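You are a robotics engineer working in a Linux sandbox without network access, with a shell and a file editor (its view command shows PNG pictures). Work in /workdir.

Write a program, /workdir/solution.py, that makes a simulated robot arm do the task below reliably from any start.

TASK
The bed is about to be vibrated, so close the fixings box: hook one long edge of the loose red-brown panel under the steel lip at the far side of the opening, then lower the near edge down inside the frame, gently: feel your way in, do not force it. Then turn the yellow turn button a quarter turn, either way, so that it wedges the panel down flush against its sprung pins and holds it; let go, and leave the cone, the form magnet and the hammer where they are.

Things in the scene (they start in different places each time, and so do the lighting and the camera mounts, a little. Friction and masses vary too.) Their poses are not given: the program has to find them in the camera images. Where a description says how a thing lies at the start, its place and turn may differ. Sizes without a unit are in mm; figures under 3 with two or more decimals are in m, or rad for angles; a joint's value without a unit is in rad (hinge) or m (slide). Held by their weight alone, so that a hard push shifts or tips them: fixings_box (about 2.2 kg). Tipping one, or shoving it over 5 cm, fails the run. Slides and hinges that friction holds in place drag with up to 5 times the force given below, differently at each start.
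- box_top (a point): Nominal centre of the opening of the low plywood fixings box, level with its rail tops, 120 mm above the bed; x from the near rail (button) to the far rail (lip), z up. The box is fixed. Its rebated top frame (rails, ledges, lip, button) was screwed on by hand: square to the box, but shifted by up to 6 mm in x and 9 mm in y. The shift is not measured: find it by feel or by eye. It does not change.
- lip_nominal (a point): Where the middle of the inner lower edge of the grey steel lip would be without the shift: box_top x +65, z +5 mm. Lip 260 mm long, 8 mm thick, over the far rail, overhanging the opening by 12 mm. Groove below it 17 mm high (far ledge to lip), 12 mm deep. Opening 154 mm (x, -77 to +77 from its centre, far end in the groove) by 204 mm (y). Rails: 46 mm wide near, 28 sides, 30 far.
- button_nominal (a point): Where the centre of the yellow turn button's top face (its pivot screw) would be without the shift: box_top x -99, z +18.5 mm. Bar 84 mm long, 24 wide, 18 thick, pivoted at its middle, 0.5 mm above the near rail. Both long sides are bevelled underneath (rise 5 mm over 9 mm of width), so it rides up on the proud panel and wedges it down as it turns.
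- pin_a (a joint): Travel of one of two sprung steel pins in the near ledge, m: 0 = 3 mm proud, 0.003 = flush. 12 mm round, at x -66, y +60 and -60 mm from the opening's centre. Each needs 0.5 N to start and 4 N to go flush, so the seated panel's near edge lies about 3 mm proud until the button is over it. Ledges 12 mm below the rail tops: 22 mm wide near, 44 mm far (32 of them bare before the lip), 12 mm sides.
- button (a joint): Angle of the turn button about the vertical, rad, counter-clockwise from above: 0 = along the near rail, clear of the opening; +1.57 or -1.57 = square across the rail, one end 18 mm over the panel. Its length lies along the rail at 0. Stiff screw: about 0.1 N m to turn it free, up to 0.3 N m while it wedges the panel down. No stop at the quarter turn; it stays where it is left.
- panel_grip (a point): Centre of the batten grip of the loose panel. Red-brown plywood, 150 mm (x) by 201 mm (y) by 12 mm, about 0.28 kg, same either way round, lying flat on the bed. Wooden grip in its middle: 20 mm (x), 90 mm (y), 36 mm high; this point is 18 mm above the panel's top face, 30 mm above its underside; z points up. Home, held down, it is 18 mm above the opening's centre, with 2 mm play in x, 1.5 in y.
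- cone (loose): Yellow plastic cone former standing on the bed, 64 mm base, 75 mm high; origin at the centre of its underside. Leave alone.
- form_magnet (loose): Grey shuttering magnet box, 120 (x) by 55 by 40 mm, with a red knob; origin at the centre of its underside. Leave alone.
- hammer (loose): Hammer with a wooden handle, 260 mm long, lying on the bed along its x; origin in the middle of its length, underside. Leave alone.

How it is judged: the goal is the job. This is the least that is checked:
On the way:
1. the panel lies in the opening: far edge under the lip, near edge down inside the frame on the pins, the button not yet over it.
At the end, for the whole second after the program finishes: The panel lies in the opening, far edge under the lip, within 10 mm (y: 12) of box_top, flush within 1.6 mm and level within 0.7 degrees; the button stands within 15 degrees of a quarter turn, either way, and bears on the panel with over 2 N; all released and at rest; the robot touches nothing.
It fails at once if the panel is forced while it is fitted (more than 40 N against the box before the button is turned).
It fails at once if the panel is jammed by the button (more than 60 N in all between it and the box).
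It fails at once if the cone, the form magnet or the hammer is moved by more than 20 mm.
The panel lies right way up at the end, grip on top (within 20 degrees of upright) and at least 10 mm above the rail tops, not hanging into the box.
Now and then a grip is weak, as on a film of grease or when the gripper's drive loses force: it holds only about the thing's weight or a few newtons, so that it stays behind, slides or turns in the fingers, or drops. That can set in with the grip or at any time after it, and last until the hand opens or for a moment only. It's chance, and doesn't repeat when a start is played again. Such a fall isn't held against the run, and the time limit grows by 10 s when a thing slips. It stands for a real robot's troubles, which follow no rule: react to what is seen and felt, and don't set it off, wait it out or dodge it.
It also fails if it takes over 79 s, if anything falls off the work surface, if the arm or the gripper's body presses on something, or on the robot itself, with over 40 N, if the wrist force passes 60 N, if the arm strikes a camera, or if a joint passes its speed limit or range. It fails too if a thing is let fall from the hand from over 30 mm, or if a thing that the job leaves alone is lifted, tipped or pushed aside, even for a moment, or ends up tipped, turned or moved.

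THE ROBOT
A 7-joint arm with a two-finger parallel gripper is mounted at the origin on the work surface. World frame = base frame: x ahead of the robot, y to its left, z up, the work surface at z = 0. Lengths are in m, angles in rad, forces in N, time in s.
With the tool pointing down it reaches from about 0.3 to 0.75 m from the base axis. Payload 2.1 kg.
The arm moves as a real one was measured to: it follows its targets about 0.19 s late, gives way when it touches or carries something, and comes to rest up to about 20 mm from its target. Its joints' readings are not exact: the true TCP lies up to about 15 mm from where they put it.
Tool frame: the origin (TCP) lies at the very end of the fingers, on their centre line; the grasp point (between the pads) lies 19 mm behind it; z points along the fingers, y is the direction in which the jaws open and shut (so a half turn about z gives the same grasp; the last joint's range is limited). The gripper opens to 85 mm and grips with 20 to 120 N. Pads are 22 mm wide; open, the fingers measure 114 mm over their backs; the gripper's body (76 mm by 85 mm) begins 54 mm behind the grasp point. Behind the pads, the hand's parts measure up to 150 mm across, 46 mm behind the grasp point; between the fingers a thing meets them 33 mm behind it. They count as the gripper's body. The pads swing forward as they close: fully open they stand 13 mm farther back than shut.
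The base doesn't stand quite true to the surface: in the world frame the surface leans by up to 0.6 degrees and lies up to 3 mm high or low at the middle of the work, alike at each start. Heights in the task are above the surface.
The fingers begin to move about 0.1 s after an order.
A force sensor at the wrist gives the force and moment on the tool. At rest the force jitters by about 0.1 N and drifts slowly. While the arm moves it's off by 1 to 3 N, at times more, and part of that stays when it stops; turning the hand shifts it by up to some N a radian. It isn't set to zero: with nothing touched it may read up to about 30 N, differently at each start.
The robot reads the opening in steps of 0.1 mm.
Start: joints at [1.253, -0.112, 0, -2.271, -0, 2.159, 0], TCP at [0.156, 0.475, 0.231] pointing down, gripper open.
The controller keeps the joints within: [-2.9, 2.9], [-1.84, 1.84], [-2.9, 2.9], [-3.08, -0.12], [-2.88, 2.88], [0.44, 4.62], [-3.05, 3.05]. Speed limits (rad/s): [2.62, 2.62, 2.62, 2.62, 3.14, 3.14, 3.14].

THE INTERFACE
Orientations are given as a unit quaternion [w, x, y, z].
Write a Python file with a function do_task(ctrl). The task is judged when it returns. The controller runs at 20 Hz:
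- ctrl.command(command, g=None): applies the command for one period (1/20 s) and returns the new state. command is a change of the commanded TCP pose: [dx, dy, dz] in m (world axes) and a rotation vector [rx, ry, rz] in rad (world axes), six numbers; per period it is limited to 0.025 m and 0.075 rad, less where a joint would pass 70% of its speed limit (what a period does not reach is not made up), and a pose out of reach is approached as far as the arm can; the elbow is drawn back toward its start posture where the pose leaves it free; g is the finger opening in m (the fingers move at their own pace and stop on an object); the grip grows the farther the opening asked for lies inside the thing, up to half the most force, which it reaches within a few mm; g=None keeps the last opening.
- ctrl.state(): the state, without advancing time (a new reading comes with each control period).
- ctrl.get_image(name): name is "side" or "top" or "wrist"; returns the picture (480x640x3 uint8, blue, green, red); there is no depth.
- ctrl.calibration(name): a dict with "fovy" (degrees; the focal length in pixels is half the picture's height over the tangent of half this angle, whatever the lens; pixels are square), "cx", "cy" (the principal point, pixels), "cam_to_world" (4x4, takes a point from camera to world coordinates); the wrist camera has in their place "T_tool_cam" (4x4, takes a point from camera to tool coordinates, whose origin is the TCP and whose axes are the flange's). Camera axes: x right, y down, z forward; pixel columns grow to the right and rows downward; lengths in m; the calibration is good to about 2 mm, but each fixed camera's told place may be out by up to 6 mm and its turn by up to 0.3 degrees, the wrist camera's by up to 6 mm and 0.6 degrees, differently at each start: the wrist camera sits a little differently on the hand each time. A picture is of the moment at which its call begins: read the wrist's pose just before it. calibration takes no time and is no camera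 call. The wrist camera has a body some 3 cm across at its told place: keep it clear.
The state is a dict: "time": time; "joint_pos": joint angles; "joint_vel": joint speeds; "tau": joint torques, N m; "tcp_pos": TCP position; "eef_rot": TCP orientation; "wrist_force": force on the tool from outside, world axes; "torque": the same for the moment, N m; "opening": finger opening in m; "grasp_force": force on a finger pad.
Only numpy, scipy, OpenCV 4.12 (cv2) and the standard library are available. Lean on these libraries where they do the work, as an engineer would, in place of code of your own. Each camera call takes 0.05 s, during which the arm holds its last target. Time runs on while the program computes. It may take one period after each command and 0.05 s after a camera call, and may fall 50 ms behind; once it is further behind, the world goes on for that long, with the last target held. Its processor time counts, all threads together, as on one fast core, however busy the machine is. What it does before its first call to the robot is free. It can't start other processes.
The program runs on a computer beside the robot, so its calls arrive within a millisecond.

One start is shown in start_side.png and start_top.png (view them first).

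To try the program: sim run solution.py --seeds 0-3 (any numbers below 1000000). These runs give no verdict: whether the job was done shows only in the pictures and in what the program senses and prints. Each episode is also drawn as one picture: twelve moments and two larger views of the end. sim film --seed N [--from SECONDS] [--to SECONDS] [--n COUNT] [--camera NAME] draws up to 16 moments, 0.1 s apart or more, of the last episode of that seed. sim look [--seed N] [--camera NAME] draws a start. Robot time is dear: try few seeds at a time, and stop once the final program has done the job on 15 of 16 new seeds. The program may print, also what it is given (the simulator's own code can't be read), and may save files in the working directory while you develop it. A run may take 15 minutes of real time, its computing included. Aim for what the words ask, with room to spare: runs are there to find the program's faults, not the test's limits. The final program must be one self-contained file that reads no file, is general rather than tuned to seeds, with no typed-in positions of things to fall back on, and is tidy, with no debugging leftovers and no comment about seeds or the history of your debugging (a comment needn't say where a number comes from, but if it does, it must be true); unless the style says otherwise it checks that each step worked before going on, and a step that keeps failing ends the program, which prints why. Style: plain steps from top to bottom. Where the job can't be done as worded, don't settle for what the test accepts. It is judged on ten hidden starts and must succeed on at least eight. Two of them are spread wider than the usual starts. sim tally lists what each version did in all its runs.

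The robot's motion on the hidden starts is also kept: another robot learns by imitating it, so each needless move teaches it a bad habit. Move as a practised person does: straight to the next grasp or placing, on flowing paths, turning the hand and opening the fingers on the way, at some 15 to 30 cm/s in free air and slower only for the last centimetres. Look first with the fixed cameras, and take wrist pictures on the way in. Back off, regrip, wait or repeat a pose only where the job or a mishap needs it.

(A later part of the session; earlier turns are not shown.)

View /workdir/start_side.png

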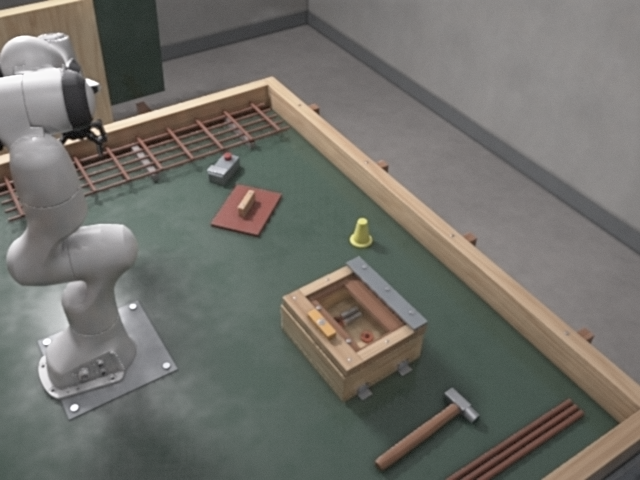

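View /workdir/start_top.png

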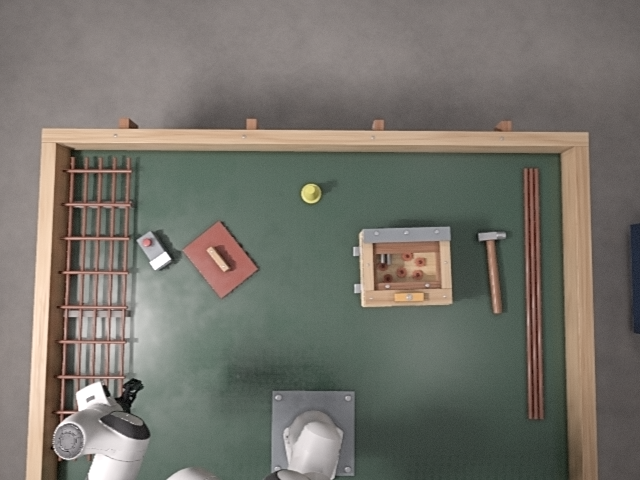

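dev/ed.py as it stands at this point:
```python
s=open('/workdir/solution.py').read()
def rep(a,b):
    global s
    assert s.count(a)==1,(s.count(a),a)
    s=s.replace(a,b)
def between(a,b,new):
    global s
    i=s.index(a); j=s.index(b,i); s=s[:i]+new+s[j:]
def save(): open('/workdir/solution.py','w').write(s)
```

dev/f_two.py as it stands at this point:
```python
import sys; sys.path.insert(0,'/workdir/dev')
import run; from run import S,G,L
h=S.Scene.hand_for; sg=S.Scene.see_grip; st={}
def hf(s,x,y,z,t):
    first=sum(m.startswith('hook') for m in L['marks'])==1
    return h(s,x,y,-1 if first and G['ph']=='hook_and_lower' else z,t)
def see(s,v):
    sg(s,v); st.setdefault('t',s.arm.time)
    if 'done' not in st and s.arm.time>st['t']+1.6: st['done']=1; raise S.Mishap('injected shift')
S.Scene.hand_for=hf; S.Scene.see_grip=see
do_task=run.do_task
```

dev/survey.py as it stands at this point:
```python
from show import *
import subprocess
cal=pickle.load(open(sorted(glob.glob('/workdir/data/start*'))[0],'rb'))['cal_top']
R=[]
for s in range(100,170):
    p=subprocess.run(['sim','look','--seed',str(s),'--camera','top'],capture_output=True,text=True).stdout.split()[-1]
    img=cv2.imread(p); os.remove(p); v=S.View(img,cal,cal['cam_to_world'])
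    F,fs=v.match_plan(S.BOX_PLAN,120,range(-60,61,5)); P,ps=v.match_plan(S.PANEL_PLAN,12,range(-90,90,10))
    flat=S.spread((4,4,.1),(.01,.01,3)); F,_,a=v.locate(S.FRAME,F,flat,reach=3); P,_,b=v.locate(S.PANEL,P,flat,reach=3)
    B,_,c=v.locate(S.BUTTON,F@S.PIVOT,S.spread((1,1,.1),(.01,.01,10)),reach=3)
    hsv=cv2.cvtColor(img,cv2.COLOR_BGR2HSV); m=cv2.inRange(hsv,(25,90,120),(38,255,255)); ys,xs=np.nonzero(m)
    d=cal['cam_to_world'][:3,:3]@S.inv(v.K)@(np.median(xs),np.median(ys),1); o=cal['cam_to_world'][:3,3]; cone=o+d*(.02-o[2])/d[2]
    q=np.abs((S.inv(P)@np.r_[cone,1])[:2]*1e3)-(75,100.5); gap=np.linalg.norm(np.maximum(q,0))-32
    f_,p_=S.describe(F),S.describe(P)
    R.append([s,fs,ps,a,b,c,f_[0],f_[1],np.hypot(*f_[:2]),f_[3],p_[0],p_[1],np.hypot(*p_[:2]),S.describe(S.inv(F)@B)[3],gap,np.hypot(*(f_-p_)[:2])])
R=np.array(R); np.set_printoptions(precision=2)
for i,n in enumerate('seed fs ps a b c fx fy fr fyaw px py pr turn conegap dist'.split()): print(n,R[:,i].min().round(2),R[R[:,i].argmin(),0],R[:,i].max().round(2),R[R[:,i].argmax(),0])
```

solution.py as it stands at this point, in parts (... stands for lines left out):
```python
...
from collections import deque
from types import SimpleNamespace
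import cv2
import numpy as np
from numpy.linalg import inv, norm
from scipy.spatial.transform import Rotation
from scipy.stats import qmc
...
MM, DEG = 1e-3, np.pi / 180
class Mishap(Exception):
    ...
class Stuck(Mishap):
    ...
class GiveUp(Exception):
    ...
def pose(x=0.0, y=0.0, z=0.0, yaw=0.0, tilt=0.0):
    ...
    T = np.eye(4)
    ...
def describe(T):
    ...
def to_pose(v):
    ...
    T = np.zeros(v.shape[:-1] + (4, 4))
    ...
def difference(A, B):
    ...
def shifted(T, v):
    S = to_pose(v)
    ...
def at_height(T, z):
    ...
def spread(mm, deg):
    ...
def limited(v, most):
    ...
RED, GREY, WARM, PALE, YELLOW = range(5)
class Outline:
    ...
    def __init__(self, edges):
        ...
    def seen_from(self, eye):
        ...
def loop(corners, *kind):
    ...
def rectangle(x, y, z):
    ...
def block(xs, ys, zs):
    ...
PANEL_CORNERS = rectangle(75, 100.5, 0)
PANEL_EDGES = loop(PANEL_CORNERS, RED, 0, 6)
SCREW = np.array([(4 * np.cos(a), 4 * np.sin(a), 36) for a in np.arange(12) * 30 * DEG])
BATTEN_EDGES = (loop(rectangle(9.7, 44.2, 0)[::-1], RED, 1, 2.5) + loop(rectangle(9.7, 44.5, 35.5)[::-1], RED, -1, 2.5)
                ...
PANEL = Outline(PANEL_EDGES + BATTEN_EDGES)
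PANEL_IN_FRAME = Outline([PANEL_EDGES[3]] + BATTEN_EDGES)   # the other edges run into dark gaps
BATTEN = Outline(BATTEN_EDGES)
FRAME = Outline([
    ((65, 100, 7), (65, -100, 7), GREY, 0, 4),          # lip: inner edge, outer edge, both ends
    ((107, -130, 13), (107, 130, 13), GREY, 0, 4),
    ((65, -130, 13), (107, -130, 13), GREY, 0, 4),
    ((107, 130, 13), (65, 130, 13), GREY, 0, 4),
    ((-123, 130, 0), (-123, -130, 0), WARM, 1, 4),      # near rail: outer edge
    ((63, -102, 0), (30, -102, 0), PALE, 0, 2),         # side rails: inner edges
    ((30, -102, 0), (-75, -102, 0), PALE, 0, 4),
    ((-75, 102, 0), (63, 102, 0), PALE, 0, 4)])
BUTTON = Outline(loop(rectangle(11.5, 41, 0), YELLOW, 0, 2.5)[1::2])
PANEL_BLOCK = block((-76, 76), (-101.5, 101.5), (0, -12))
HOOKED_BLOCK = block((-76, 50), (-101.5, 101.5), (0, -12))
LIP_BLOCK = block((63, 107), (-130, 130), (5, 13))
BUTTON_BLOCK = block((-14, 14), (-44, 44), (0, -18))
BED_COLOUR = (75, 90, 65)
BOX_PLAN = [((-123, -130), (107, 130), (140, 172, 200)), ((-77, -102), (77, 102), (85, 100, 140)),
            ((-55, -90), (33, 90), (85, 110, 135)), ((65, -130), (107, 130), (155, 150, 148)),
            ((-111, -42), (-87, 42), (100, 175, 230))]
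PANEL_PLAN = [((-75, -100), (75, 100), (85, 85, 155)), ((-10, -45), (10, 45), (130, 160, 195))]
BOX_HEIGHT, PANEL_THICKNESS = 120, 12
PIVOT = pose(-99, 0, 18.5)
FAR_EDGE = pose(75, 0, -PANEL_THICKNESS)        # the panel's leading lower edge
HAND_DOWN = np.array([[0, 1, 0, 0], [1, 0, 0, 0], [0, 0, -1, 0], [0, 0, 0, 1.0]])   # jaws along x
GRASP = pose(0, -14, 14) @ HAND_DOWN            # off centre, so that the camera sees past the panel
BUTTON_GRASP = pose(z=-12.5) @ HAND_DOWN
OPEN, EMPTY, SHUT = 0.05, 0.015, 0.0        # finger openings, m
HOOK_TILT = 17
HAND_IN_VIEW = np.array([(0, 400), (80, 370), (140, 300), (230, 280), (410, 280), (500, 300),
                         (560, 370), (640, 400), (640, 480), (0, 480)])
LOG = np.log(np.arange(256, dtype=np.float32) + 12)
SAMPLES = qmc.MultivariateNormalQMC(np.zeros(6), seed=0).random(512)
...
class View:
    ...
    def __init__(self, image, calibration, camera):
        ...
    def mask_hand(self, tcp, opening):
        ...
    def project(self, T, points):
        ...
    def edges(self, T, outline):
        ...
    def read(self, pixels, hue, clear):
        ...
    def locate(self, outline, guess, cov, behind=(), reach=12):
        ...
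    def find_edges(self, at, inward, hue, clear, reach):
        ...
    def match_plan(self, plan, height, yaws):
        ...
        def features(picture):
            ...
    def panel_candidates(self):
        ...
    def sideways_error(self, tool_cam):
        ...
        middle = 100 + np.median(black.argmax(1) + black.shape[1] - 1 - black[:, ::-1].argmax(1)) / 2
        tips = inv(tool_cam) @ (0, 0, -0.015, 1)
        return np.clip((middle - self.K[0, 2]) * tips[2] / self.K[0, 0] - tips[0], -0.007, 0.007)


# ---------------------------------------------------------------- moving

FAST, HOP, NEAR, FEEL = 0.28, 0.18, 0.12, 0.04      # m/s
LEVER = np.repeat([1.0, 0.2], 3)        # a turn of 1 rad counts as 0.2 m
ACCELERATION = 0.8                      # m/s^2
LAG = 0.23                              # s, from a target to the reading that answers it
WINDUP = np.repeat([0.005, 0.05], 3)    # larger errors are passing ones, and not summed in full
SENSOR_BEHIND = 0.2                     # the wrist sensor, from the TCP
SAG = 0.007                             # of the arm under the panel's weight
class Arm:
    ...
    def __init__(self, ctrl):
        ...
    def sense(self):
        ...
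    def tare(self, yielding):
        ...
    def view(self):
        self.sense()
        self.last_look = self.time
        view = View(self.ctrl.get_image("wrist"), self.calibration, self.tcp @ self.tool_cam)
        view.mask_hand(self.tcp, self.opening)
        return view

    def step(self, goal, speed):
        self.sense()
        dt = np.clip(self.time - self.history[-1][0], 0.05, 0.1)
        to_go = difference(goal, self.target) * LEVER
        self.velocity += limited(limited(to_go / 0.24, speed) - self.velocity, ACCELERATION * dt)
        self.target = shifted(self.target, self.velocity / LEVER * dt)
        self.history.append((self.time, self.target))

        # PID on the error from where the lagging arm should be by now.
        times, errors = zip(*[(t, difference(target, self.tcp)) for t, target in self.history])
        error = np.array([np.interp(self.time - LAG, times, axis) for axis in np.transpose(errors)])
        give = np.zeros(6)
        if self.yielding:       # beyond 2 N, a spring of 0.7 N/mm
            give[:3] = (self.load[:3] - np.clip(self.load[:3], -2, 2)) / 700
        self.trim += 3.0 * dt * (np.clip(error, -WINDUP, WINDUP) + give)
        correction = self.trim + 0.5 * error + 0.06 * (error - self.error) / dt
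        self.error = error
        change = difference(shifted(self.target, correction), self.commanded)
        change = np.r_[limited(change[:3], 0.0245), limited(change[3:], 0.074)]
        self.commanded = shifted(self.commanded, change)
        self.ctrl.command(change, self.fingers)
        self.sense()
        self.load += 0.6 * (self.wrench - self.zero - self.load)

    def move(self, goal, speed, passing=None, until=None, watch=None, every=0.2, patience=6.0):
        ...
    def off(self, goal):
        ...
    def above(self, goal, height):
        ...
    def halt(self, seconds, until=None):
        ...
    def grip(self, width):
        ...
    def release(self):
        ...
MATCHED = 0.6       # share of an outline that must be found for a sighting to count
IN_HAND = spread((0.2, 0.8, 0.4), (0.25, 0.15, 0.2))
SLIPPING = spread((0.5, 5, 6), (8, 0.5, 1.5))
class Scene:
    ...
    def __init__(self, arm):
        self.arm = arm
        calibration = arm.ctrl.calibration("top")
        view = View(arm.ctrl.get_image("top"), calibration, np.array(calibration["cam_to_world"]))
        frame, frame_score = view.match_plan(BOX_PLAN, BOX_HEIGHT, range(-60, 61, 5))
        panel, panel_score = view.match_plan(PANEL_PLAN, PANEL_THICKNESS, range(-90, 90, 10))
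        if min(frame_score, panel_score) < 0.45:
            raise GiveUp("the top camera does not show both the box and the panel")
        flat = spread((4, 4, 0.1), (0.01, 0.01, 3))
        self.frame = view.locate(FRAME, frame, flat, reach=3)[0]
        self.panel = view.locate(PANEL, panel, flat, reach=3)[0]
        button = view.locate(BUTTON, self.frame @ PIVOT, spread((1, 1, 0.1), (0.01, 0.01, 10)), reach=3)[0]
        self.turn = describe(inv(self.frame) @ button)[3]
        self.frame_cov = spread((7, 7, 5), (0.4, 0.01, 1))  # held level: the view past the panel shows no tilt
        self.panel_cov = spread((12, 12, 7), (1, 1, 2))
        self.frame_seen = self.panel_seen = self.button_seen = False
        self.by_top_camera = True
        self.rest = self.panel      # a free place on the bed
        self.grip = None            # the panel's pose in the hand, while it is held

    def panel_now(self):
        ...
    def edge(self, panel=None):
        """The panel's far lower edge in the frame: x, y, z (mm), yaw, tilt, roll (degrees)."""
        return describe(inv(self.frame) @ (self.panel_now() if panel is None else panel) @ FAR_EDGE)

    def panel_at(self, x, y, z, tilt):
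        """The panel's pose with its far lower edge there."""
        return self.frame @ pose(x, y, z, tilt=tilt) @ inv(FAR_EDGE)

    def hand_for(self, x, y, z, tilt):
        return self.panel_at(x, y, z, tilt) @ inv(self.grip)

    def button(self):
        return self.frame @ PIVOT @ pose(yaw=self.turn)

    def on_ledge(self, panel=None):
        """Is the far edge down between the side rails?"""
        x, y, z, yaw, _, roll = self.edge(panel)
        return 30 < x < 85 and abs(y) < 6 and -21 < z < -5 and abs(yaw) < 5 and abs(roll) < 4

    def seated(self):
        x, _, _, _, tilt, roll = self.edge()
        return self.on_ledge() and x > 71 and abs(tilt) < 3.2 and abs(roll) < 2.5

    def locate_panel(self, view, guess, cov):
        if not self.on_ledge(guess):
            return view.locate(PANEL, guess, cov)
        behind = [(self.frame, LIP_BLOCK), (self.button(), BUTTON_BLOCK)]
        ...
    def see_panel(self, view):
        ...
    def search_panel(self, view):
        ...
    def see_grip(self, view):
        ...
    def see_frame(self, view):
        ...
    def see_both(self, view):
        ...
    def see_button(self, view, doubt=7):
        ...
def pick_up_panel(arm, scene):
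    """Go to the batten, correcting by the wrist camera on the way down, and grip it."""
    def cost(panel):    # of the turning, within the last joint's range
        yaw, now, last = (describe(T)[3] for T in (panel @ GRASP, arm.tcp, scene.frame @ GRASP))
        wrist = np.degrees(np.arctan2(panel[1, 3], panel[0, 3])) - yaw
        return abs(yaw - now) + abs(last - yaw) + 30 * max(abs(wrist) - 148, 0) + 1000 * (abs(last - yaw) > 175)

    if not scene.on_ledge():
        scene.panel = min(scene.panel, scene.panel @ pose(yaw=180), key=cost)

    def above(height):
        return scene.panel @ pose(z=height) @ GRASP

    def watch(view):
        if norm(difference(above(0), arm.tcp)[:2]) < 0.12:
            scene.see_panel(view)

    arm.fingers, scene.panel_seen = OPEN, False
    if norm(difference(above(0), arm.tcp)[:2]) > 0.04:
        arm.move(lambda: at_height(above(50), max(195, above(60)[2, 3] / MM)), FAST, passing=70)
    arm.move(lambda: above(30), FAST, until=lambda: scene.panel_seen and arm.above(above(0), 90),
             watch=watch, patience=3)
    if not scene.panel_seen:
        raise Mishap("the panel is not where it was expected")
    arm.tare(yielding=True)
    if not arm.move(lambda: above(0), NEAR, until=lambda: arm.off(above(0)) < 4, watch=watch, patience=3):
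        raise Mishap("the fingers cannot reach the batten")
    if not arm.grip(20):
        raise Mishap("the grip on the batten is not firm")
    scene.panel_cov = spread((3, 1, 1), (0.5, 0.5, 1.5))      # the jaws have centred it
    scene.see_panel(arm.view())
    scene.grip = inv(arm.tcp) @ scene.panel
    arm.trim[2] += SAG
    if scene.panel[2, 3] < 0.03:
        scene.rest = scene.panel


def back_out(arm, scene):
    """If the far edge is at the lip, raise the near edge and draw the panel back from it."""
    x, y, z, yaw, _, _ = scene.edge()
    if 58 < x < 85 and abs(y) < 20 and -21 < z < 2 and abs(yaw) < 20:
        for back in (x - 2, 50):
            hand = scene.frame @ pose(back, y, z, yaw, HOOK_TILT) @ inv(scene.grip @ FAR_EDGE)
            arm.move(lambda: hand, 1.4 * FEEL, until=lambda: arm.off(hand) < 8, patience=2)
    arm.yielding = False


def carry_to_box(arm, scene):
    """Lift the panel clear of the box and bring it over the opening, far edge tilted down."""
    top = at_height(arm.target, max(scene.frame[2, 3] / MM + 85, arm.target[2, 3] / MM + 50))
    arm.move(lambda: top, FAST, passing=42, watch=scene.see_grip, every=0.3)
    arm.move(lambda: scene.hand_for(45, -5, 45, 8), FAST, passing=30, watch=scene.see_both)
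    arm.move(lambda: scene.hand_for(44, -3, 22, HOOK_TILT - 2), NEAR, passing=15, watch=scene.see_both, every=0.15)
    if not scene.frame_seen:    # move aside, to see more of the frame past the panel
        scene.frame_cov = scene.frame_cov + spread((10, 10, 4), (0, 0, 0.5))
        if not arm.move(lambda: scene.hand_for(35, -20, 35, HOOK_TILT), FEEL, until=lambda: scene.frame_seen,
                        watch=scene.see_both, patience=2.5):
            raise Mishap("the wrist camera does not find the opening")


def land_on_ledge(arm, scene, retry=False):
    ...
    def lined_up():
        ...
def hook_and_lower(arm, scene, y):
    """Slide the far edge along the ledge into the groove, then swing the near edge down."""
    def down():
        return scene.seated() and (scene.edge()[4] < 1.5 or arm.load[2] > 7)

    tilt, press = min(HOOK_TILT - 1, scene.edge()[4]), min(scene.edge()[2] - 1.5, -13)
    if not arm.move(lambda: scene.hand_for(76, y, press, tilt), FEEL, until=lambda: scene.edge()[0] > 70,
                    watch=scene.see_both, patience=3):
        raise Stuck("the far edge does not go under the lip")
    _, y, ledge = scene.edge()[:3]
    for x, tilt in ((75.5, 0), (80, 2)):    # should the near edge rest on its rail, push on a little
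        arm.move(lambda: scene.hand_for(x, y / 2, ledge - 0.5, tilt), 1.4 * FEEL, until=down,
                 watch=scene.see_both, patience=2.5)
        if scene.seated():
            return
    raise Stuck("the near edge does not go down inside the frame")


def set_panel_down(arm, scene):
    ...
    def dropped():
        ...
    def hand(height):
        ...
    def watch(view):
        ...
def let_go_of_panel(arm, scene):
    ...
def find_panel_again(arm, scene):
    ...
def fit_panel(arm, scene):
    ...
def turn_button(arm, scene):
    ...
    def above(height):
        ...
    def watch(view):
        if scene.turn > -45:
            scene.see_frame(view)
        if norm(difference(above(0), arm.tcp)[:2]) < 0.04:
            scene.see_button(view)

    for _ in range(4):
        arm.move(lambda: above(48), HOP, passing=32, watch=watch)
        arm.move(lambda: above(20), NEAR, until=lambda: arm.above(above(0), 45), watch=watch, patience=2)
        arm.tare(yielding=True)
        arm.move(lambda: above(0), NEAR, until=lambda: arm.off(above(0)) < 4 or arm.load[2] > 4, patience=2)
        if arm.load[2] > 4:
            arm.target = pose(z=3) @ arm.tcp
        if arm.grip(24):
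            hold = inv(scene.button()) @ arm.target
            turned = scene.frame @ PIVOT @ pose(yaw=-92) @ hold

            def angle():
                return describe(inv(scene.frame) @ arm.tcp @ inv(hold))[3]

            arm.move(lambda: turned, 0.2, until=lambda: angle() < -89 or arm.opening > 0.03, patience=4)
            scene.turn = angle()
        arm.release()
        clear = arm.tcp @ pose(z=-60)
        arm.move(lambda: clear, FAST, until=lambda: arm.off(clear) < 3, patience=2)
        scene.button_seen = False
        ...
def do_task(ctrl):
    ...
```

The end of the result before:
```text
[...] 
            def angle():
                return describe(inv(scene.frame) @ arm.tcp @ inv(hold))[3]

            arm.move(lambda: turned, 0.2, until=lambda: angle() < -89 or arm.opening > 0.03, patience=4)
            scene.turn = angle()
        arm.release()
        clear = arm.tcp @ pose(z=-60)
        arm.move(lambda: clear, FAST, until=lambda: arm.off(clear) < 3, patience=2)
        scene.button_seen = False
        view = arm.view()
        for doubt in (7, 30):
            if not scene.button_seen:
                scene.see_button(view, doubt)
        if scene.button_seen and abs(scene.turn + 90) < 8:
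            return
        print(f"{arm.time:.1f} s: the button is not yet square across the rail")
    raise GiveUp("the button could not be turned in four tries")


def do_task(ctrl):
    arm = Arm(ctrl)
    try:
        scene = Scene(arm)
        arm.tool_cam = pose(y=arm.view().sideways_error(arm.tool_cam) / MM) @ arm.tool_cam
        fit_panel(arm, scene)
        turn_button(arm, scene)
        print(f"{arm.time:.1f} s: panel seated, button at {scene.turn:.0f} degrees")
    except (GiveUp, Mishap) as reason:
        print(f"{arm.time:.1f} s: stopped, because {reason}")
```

```bash
cd /workdir; cat > dev/e6.py <<'E'
from ed import *
rep("arm.off(above(0)) < 4, watch","arm.off(above(0)) < 5.5, watch")
rep("arm.off(above(0)) < 4 or","arm.off(above(0)) < 5 or")
rep('''    top = at_height(''','''    scene.frame_cov, scene.frame_seen = scene.frame_cov + spread(3, (0, 0, 0.3)), False
    top = at_height(''')
rep("arm.move(lambda: turned, 0.2,","arm.move(lambda: turned, TURN,")
rep("FAST, HOP, NEAR, FEEL = 0.28, 0.18, 0.12, 0.04      # m/s","FAST, TURN, HOP, NEAR, SWING, FEEL = 0.28, 0.2, 0.18, 0.12, 0.056, 0.04     # m/s")
import ed
ed.s=ed.s.replace("1.4 * FEEL","SWING").replace("NEAR / 2","SWING")
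rep('''        self.by_top_camera = True
''','''        self.by_top_camera = True   # until the wrist camera has seen the panel
''')
rep('''    def hand_for(self, x, y, z, tilt):
''','''    def hand_for(self, x, y, z, tilt):
        """The hand's pose that puts the held panel's far lower edge there."""
''')
rep('''    def seated(self):
''','''    def seated(self):
        """Is the far edge in the groove and the near edge down inside the frame?"""
''')
rep('''    def step(self, goal, speed):
''','''    def step(self, goal, speed):
        """One control period."""
''')
rep('''        if arm.load[2] > 4:
''','''        if arm.load[2] > 4:     # the fingertips have met the rail
''')
rep('''            arm.move(lambda: turned''','''            # A weak grip shows as the button prising the fingers apart.
            arm.move(lambda: turned''')
save()
E
python3 dev/e6.py
sed -i "s/y,-1 if first/y,6 if first/; s/if 'done' not in st/if 0/" dev/f_two.py; sim run dev/f_two.py --seeds 30 | grep -v drawn
sed -i "s/(25,90,120),(38,255,255)/(24,70,90),(40,255,255)/; s/range(100,170)/range(200,260)/; s/^R=np.array(R)/R=np.array(R); R=R[np.isfinite(R).all(1)]; print(np.sort(R[:,14])[:8])/" dev/survey.py; python3 dev/survey.py 2>/dev/null; sed -n '1,/what is known/p' solution.py
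```

```text
seed 30: ran (18.36 s, 0.36 s of it while the program computed)
  peaks (forces smoothed over 0.04 s; joint_speed as a share of its limit): {'wrist_N': 12.05, 'joint_speed': 0.34}
  printed:
    16.9 s: panel seated, button at -92 degrees
    off panel [ 4.5 -4.1 -0.6] frame [ 8.6 -3.9  0.1] grip [ -1.  -13.7   9.3  -0.2   0.6  -0.1] land [ 48.   -0.1 -11.    0.1  17.9   0.1]
    maxF {'pick': 2.1, 'carr': 5.7, 'land': 3.9, 'hook': 8.7, 'let_': 5.4, 'turn': 5.7} turn0 2 Mz 0.49 q4 -1.92 q6 2.60 q7 -1.62 0.30
    pick_ 0.3 | carry 4.7 | land_ 7.1 | hook_ 8.7 | let_g 11.2 | turn_ 11.8
    /workdir/data/run_3730465763.pkl
1 run
[ 35.7  38.5  40.6  48.4  49.8  68.7  69.8  80.4]
seed 200.0 200.0 259.0 259.0
fs 0.76 200.0 0.86 227.0
ps 0.79 201.0 0.94 236.0
a 0.8 200.0 1.0 203.0
b 0.91 203.0 0.95 238.0
c 0.32 232.0 0.79 228.0
fx 442.93 259.0 668.42 234.0
fy -302.73 236.0 315.47 202.0
fr 518.68 259.0 690.93 234.0
fyaw -13.82 249.0 15.04 219.0
px 445.34 203.0 699.96 243.0
py -349.29 239.0 298.71 233.0
pr 479.14 203.0 736.31 237.0
turn -14.1 217.0 11.2 228.0
conegap 35.7 243.0 388.16 254.0
dist 259.6 258.0 574.0 228.0
"""Close the fixings box: hook the panel under the lip, lower it, turn the button.

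Poses are 4x4 matrices in the robot's own (joint-reading) world frame. The panel and
the box's top frame are both followed with the wrist camera, so that calibration errors
cancel between them, and the arm gives way to force wherever it expects contact.

  frame   origin at the opening's centre, level with the rail tops; x toward the lip
  panel   origin in the middle of its top face; y along the batten
  button  origin in the middle of its top face; y along the bar
"""
from collections import deque
from types import SimpleNamespace

import cv2
import numpy as np
from numpy.linalg import inv, norm
from scipy.spatial.transform import Rotation
from scipy.stats import qmc

cv2.setNumThreads(1)
MM, DEG = 1e-3, np.pi / 180


class Mishap(Exception):
    """A step did not work, but may be tried again."""


class Stuck(Mishap):
    """The panel, still well held, does not go in."""


class GiveUp(Exception):
    """The job cannot go on."""


# ---------------------------------------------------------------- poses

def pose(x=0.0, y=0.0, z=0.0, yaw=0.0, tilt=0.0):
    """Pose from millimetres and degrees; a positive tilt lowers the +x side."""
    T = np.eye(4)
    T[:3, :3] = Rotation.from_euler("ZY", [yaw, tilt], degrees=True).as_matrix()
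    T[:3, 3] = np.array([x, y, z]) * MM
    return T


def describe(T):
    """x, y, z in millimetres and yaw, tilt, roll in degrees."""
    return np.r_[T[:3, 3] / MM, Rotation.from_matrix(T[:3, :3]).as_euler("ZYX", degrees=True)]


def to_pose(v):
    """Pose(s) from translation and rotation vector(s)."""
    T = np.zeros(v.shape[:-1] + (4, 4))
    T[..., :3, :3] = Rotation.from_rotvec(v[..., 3:]).as_matrix()
    T[..., :3, 3] = v[..., :3]
    T[..., 3, 3] = 1
    return T


def difference(A, B):
    """The translation and rotation vector, in world axes, that take B to A."""
    return np.r_[A[:3, 3] - B[:3, 3], Rotation.from_matrix(A[:3, :3] @ B[:3, :3].T).as_rotvec()]


def shifted(T, v):
    S = to_pose(v)
    S[:3, :3] = S[:3, :3] @ T[:3, :3]
    S[:3, 3] += T[:3, 3]
    return S


def at_height(T, z):
    return pose(z=z - T[2, 3] / MM) @ T


def spread(mm, deg):
    """Covariance of a pose, in its own axes, from standard deviations."""
    return np.diag(np.r_[np.broadcast_to(mm, 3) * MM, np.broadcast_to(deg, 3) * DEG] ** 2)


def limited(v, most):
    return v * min(1.0, most / (norm(v) + 1e-12))


# ---------------------------------------------------------------- the things (mm)

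RED, GREY, WARM, PALE, YELLOW = range(5)


class Outline:
    """Points along edges, each given as (start, end, hue, side, spacing).

    Seen from above, the hue lies on the left. The edge is a boundary in the picture only
    from its left (side = 1), only from its right (-1), or from anywhere (0).
    """

    def __init__(self, edges):
        rows = []
        for a, b, hue, side, spacing in edges:
            a, b = np.array(a, float), np.array(b, float)
            count = round(norm(b - a) / spacing)
            rows += [np.r_[(a + (i + 0.5) / count * (b - a)) * MM, (b - a) / norm(b - a), hue, side]
                     for i in range(count)]
        rows = np.array(rows)
        self.points, self.along, self.hue = rows[:, :3], rows[:, 3:6], rows[:, 6].astype(int)
        self.facing = np.cross((0, 0, 1), self.along) * rows[:, 7:]

    def seen_from(self, eye):
        keep = ((eye - self.points) * self.facing).sum(1) >= 0
        return SimpleNamespace(points=self.points[keep], along=self.along[keep], hue=self.hue[keep])


def loop(corners, *kind):
    return [(corners[i - 1], corners[i], *kind) for i in range(len(corners))]


def rectangle(x, y, z):
    return np.array([(x, -y, z), (x, y, z), (-x, y, z), (-x, -y, z)])


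def block(xs, ys, zs):
    return np.array([(x, y, z) for x in xs for y in ys for z in zs]) * MM


PANEL_CORNERS = rectangle(75, 100.5, 0)
PANEL_EDGES = loop(PANEL_CORNERS, RED, 0, 6)
SCREW = np.array([(4 * np.cos(a), 4 * np.sin(a), 36) for a in np.arange(12) * 30 * DEG])
BATTEN_EDGES = (loop(rectangle(9.7, 44.2, 0)[::-1], RED, 1, 2.5) + loop(rectangle(9.7, 44.5, 35.5)[::-1], RED, -1, 2.5)
                + loop(SCREW + (0, -29.5, 0), GREY, 0, 2) + loop(SCREW + (0, 29.5, 0), GREY, 0, 2))
PANEL = Outline(PANEL_EDGES + BATTEN_EDGES)
PANEL_IN_FRAME = Outline([PANEL_EDGES[3]] + BATTEN_EDGES)   # the other edges run into dark gaps
BATTEN = Outline(BATTEN_EDGES)
FRAME = Outline([
    ((65, 100, 7), (65, -100, 7), GREY, 0, 4),          # lip: inner edge, outer edge, both ends
    ((107, -130, 13), (107, 130, 13), GREY, 0, 4),
    ((65, -130, 13), (107, -130, 13), GREY, 0, 4),
    ((107, 130, 13), (65, 130, 13), GREY, 0, 4),
    ((-123, 130, 0), (-123, -130, 0), WARM, 1, 4),      # near rail: outer edge
    ((63, -102, 0), (30, -102, 0), PALE, 0, 2),         # side rails: inner edges
    ((30, -102, 0), (-75, -102, 0), PALE, 0, 4),
    ((-75, 102, 0), (63, 102, 0), PALE, 0, 4)])
BUTTON = Outline(loop(rectangle(11.5, 41, 0), YELLOW, 0, 2.5)[1::2])
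PANEL_BLOCK = block((-76, 76), (-101.5, 101.5), (0, -12))
HOOKED_BLOCK = block((-76, 50), (-101.5, 101.5), (0, -12))
LIP_BLOCK = block((63, 107), (-130, 130), (5, 13))
BUTTON_BLOCK = block((-14, 14), (-44, 44), (0, -18))

BED_COLOUR = (75, 90, 65)
BOX_PLAN = [((-123, -130), (107, 130), (140, 172, 200)), ((-77, -102), (77, 102), (85, 100, 140)),
            ((-55, -90), (33, 90), (85, 110, 135)), ((65, -130), (107, 130), (155, 150, 148)),
            ((-111, -42), (-87, 42), (100, 175, 230))]
PANEL_PLAN = [((-75, -100), (75, 100), (85, 85, 155)), ((-10, -45), (10, 45), (130, 160, 195))]

BOX_HEIGHT, PANEL_THICKNESS = 120, 12
PIVOT = pose(-99, 0, 18.5)
FAR_EDGE = pose(75, 0, -PANEL_THICKNESS)        # the panel's leading lower edge
HAND_DOWN = np.array([[0, 1, 0, 0], [1, 0, 0, 0], [0, 0, -1, 0], [0, 0, 0, 1.0]])   # jaws along x
GRASP = pose(0, -14, 14) @ HAND_DOWN            # off centre, so that the camera sees past the panel
BUTTON_GRASP = pose(z=-12.5) @ HAND_DOWN
OPEN, EMPTY, SHUT = 0.05, 0.015, 0.0        # finger openings, m
HOOK_TILT = 17


# ---------------------------------------------------------------- seeing

HAND_IN_VIEW = np.array([(0, 400), (80, 370), (140, 300), (230, 280), (410, 280), (500, 300),
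                         (560, 370), (640, 400), (640, 480), (0, 480)])
LOG = np.log(np.arange(256, dtype=np.float32) + 12)
SAMPLES = qmc.MultivariateNormalQMC(np.zeros(6), seed=0).random(512)
SAMPLES[0] = 0


class View:
    """One picture, the camera's pose, and the fitting of outlines to it."""

    def __init__(self, image, calibration, camera):
        f = image.shape[0] / 2 / np.tan(calibration["fovy"] * DEG / 2)
        self.K = np.array([[f, 0, calibration["cx"]], [0, f, calibration["cy"]], [0, 0, 1]])
        self.camera = camera
        self.image = cv2.GaussianBlur(image, (3, 3), 0)
        b, g, r = cv2.split(cv2.LUT(self.image, LOG))
        rg, gb = r - g, g - b                   # colour ratios, which shadows hardly change
        self.hues = np.stack([rg - 0.7 * gb, -cv2.magnitude(rg, gb), rg, -1.5 * np.abs(rg - 0.1), gb])
        self.open_view = np.zeros(image.shape[:2], np.uint8)
        self.open_view[1:-1, 1:-1] = 1

    def mask_hand(self, tcp, opening):
        """Leave out the part of a wrist picture that the hand fills."""
        half = max(opening / MM / 2 - 3, 0)
        gap = self.project(tcp, block((-35, 12), (-half, half), [-10]))
        cv2.fillPoly(self.open_view, [HAND_IN_VIEW], 0)
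        cv2.fillConvexPoly(self.open_view, cv2.convexHull(gap.astype(np.int32)), 1)

    def project(self, T, points):
        M = self.K @ (inv(self.camera) @ T)[..., :3, :]
        q = points @ np.swapaxes(M[..., :3], -1, -2) + M[..., None, :, 3]
        return q[..., :2] / np.maximum(q[..., 2:], 0.01)

    def edges(self, T, outline):
        """The outline's pixels and their unit normals toward the named hue."""
        at = self.project(T, outline.points)
        d = self.project(T, outline.points + MM * outline.along) - at
        return at, d[..., ::-1] * (1, -1) / (np.hypot(d[..., :1], d[..., 1:]) + 1e-9)

    def read(self, pixels, hue, clear):
        u = np.clip(pixels[..., 0] + 0.5, 0, clear.shape[1] - 1).astype(int)
        v = np.clip(pixels[..., 1] + 0.5, 0, clear.shape[0] - 1).astype(int)
        return np.where(clear[v, u], self.hues[hue, v, u], np.nan)

    def locate(self, outline, guess, cov, behind=(), reach=12):
        """Update a pose and its covariance; `behind` lists (pose, block) that may hide it.

        Also returns the share of the visible outline that lies on matching edges.
        """
        clear = self.open_view.copy()
        for T, corners in behind:
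            cv2.fillConvexPoly(clear, cv2.convexHull(self.project(T, corners).astype(np.int32)), 0)
        outline = outline.seen_from((inv(guess) @ self.camera)[:3, 3])

        # Start from the best of many likely poses.
        poses = guess @ to_pose(SAMPLES @ np.linalg.cholesky(cov).T)
        at, inward = self.edges(poses, outline)
        side = 0.7 * reach * inward
        contrast = self.read(at + side, outline.hue, clear) - self.read(at - side, outline.hue, clear)
        score = np.nansum(np.clip(contrast, -0.1, 0.2) - 0.05, axis=1) - 0.1 * (SAMPLES ** 2).sum(1)
        T = poses[score.argmax()]

        # Pull it on to the edges by robust least squares, weighed against the guess.
        info = inv(cov)
        for r in (reach, max(reach // 2, 3), max(reach // 3, 2)):
            at, inward = self.edges(T, outline)
            offset, found, visible = self.find_edges(at, inward, outline.hue, clear, r)
            nudged = self.project(T @ to_pose(1e-5 * np.eye(6)), outline.points)
            J = ((nudged - at) * inward).sum(-1).T / 1e-5
            drift, move = difference(inv(guess) @ T, np.eye(4)), np.zeros(6)
            for scale in (2 * r, r, r / 2):
                weight = found / (1 + ((offset - J @ move) / scale) ** 2) ** 2 / 4
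                H = J.T * weight @ J + info
                move = np.linalg.solve(H, J.T * weight @ offset - info @ drift)
            T = T @ to_pose(move)
        matched = found & (np.abs(offset - J @ move) < 2.5)
        return T, inv(H), matched.sum() / max(visible.sum(), 20)

    def find_edges(self, at, inward, hue, clear, reach):
        """Along each normal: pick the edge by its hue, then place it by the sharper brightness."""
        s = np.arange(-reach - 3, reach + 4)
        pixels = (at[:, None] + s[:, None] * inward[:, None]).astype(np.float32)
        line = self.read(pixels, hue[:, None], clear)
        rise = (line[:, 6:] + line[:, 5:-1] - line[:, 1:-5] - line[:, :-6]) / 2
        visible = np.isfinite(rise[:, reach])
        rise = np.nan_to_num(rise)
        colour = cv2.remap(self.image, pixels, None, cv2.INTER_LINEAR).astype(np.float32)
        sharp = ((colour[:, 2:] - colour[:, :-2]) ** 2).sum(-1)
        sharp *= np.abs(s[1:-1] - s[3:-3][rise.argmax(1), None]) <= 2
        sharp = sharp ** 2 + 1e-9
        return sharp @ s[1:-1] / sharp.sum(1), visible & (rise.max(1) > 0.07), visible

    def match_plan(self, plan, height, yaws):
        """Coarse pose of a flat-lying thing, by template matching in a view from straight above."""
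        cell, corner, size, half = 6, np.array([140, -690]), (130, 230), 25

        def features(picture):
            return cv2.cvtColor(picture, cv2.COLOR_BGR2LAB) * np.float32([0.25, 1, 1])

        plane = pose(*corner, height)[:, [0, 1, 3]] * (cell * MM, cell * MM, 1)
        above = features(cv2.warpPerspective(self.image, self.K @ inv(self.camera)[:3] @ plane, size,
                                             flags=cv2.INTER_LINEAR | cv2.WARP_INVERSE_MAP))
        template = np.full((2 * half + 1, 2 * half + 1, 3), BED_COLOUR, np.uint8)
        for low, high, colour in plan:
            cv2.rectangle(template, [round(v / cell) + half for v in low],
                          [round(v / cell) + half for v in high], colour, -1)
        matches = []
        for yaw in yaws:
            turned = cv2.warpAffine(features(template), cv2.getRotationMatrix2D((half, half), -yaw, 1),
                                    template.shape[:2], borderMode=cv2.BORDER_REPLICATE)
            _, score, _, place = cv2.minMaxLoc(cv2.matchTemplate(above, turned, cv2.TM_CCOEFF_NORMED))
            matches.append((score, *(corner + cell * np.add(place, half)), yaw))
        score, x, y, yaw = max(matches)
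        return pose(x, y, height, yaw), score

    def panel_candidates(self):
        """Poses, however tilted, that would explain the largest red patch."""
        red = cv2.morphologyEx((self.hues[RED] > 0.25) * self.open_view, cv2.MORPH_OPEN, np.ones((9, 9)))
        patches = cv2.findContours(red, cv2.RETR_EXTERNAL, cv2.CHAIN_APPROX_SIMPLE)[0]
        patches = [cv2.convexHull(p) for p in patches if cv2.contourArea(p) > 3000]
        if not patches:
            return []
        quad = cv2.approxPolyN(max(patches, key=cv2.contourArea), 4).reshape(4, 2).astype(float)
        if cv2.contourArea(quad.astype(np.float32), oriented=True) > 0:
            quad = quad[::-1]
        fits = []
        for first in (0, 1):
            _, turns, places, errors = cv2.solvePnPGeneric(
                PANEL_CORNERS * MM, np.roll(quad, first, axis=0), self.K, None, flags=cv2.SOLVEPNP_IPPE)
            fits += [(e.item(), self.camera @ to_pose(np.r_[p.ravel(), r.ravel()]))
                     for r, p, e in zip(turns, places, errors)]
        return [T for _, T in sorted(fits, key=lambda fit: fit[0])]

    def sideways_error(self, tool_cam):
        """How far the wrist camera sits from its told place along the jaws, from the black fingers."""
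        black = self.image[335:360, 100:550].max(-1) < 45
        black = black[black[:, :210].any(1) & black[:, 240:].any(1)]
        if len(black) < 10:
            return 0.0
        middle = 100 + np.median(black.argmax(1) + black.shape[1] - 1 - black[:, ::-1].argmax(1)) / 2
        tips = inv(tool_cam) @ (0, 0, -0.015, 1)
        return np.clip((middle - self.K[0, 2]) * tips[2] / self.K[0, 0] - tips[0], -0.007, 0.007)


# ---------------------------------------------------------------- moving

FAST, TURN, HOP, NEAR, SWING, FEEL = 0.28, 0.2, 0.18, 0.12, 0.056, 0.04     # m/s
LEVER = np.repeat([1.0, 0.2], 3)        # a turn of 1 rad counts as 0.2 m
ACCELERATION = 0.8                      # m/s^2
LAG = 0.23                              # s, from a target to the reading that answers it
WINDUP = np.repeat([0.005, 0.05], 3)    # larger errors are passing ones, and not summed in full
SENSOR_BEHIND = 0.2                     # the wrist sensor, from the TCP
SAG = 0.007                             # of the arm under the panel's weight


class Arm:
    """Leads a smooth target toward a goal and makes the soft, sticky arm follow it."""

    def __init__(self, ctrl):
        self.ctrl = ctrl
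        self.calibration = ctrl.calibration("wrist")
        self.tool_cam = np.array(self.calibration["T_tool_cam"])
        self.sense()
        self.target = self.commanded = self.tcp
        self.velocity, self.trim, self.error = np.zeros((3, 6))
        self.history = deque([(self.time, self.target)], maxlen=8)
        self.last_look = self.time
        self.fingers = None
        self.tare(yielding=False)

    def sense(self):
        state = self.ctrl.state()
        self.time, self.opening, self.squeeze = state["time"], state["opening"], state["grasp_force"]
        self.tcp = np.eye(4)
        self.tcp[:3, :3] = Rotation.from_quat(state["eef_rot"], scalar_first=True).as_matrix()
        self.tcp[:3, 3] = state["tcp_pos"]
        self.wrench = np.r_[state["wrist_force"], state["torque"]]

    def tare(self, yielding):
        """Take the present wrist reading as 'nothing touched'."""
        self.zero, self.load, self.yielding = self.wrench, np.zeros(6), yielding

    def view(self):
        self.sense()
        self.last_look = self.time
        view = View(self.ctrl.get_image("wrist"), self.calibration, self.tcp @ self.tool_cam)
        view.mask_hand(self.tcp, self.opening)
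        return view

    def step(self, goal, speed):
        """One control period."""
        self.sense()
        dt = np.clip(self.time - self.history[-1][0], 0.05, 0.1)
        to_go = difference(goal, self.target) * LEVER
        self.velocity += limited(limited(to_go / 0.24, speed) - self.velocity, ACCELERATION * dt)
        self.target = shifted(self.target, self.velocity / LEVER * dt)
        self.history.append((self.time, self.target))

        # PID on the error from where the lagging arm should be by now.
        times, errors = zip(*[(t, difference(target, self.tcp)) for t, target in self.history])
        error = np.array([np.interp(self.time - LAG, times, axis) for axis in np.transpose(errors)])
        give = np.zeros(6)
        if self.yielding:       # beyond 2 N, a spring of 0.7 N/mm
            give[:3] = (self.load[:3] - np.clip(self.load[:3], -2, 2)) / 700
        self.trim += 3.0 * dt * (np.clip(error, -WINDUP, WINDUP) + give)
        correction = self.trim + 0.5 * error + 0.06 * (error - self.error) / dt
        self.error = error
        change = difference(shifted(self.target, correction), self.commanded)
        change = np.r_[limited(change[:3], 0.0245), limited(change[3:], 0.074)]
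        self.commanded = shifted(self.commanded, change)
        self.ctrl.command(change, self.fingers)
        self.sense()
        self.load += 0.6 * (self.wrench - self.zero - self.load)

    def move(self, goal, speed, passing=None, until=None, watch=None, every=0.2, patience=6.0):
        """Head for goal(), which watch(view) may revise; False if that runs out of time.

        Ends `passing` mm short of the goal without stopping, or else when until() holds.
        """
        deadline, too_hard = self.time + patience, max(25, norm(self.load[:3]) + 5)
        while self.time < deadline:
            if watch and self.time - self.last_look > every - 0.01:
                watch(self.view())
            self.step(goal(), speed)
            if norm(self.load[:3]) > too_hard:
                self.target, self.velocity = self.tcp, np.zeros(6)
                raise Mishap("the hand ran into something")
            if passing and norm(difference(goal(), self.target) * LEVER) < passing * MM:
                return True
            if until and until():
                return True
        return False

    def off(self, goal):
        """Distance of the hand from a pose, mm."""
        return norm(difference(goal, self.tcp) * LEVER) / MM

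    def above(self, goal, height):
        """Is the hand on the line of approach to a pose, and within `height` mm of it?"""
        offset = inv(goal) @ self.tcp[:, 3] / MM
        return norm(offset[:2]) < 6 and abs(offset[2]) < height

    def halt(self, seconds, until=None):
        """Brake, and stay there."""
        here = shifted(self.target, self.velocity / LEVER * 0.15)
        return self.move(lambda: here, FAST, until=until, patience=seconds)

    def grip(self, width):
        """Close the fingers; True if they hold something about `width` mm wide firmly."""
        self.fingers = SHUT
        return self.halt(0.8, until=lambda: self.squeeze > 40) and abs(self.opening / MM - width) < 4

    def release(self):
        """Stop pressing and open the fingers."""
        self.fingers = float(np.clip(self.opening + 0.025, OPEN, 0.085)) if self.squeeze > 0 else OPEN
        self.yielding, here = False, self.tcp
        self.trim[:3] += limited(self.load[:3], 12) / 600
        if not self.move(lambda: here, FEEL, until=lambda: self.opening > self.fingers - 0.015, patience=2):
            raise GiveUp("the fingers do not open")


# ---------------------------------------------------------------- what is known
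```

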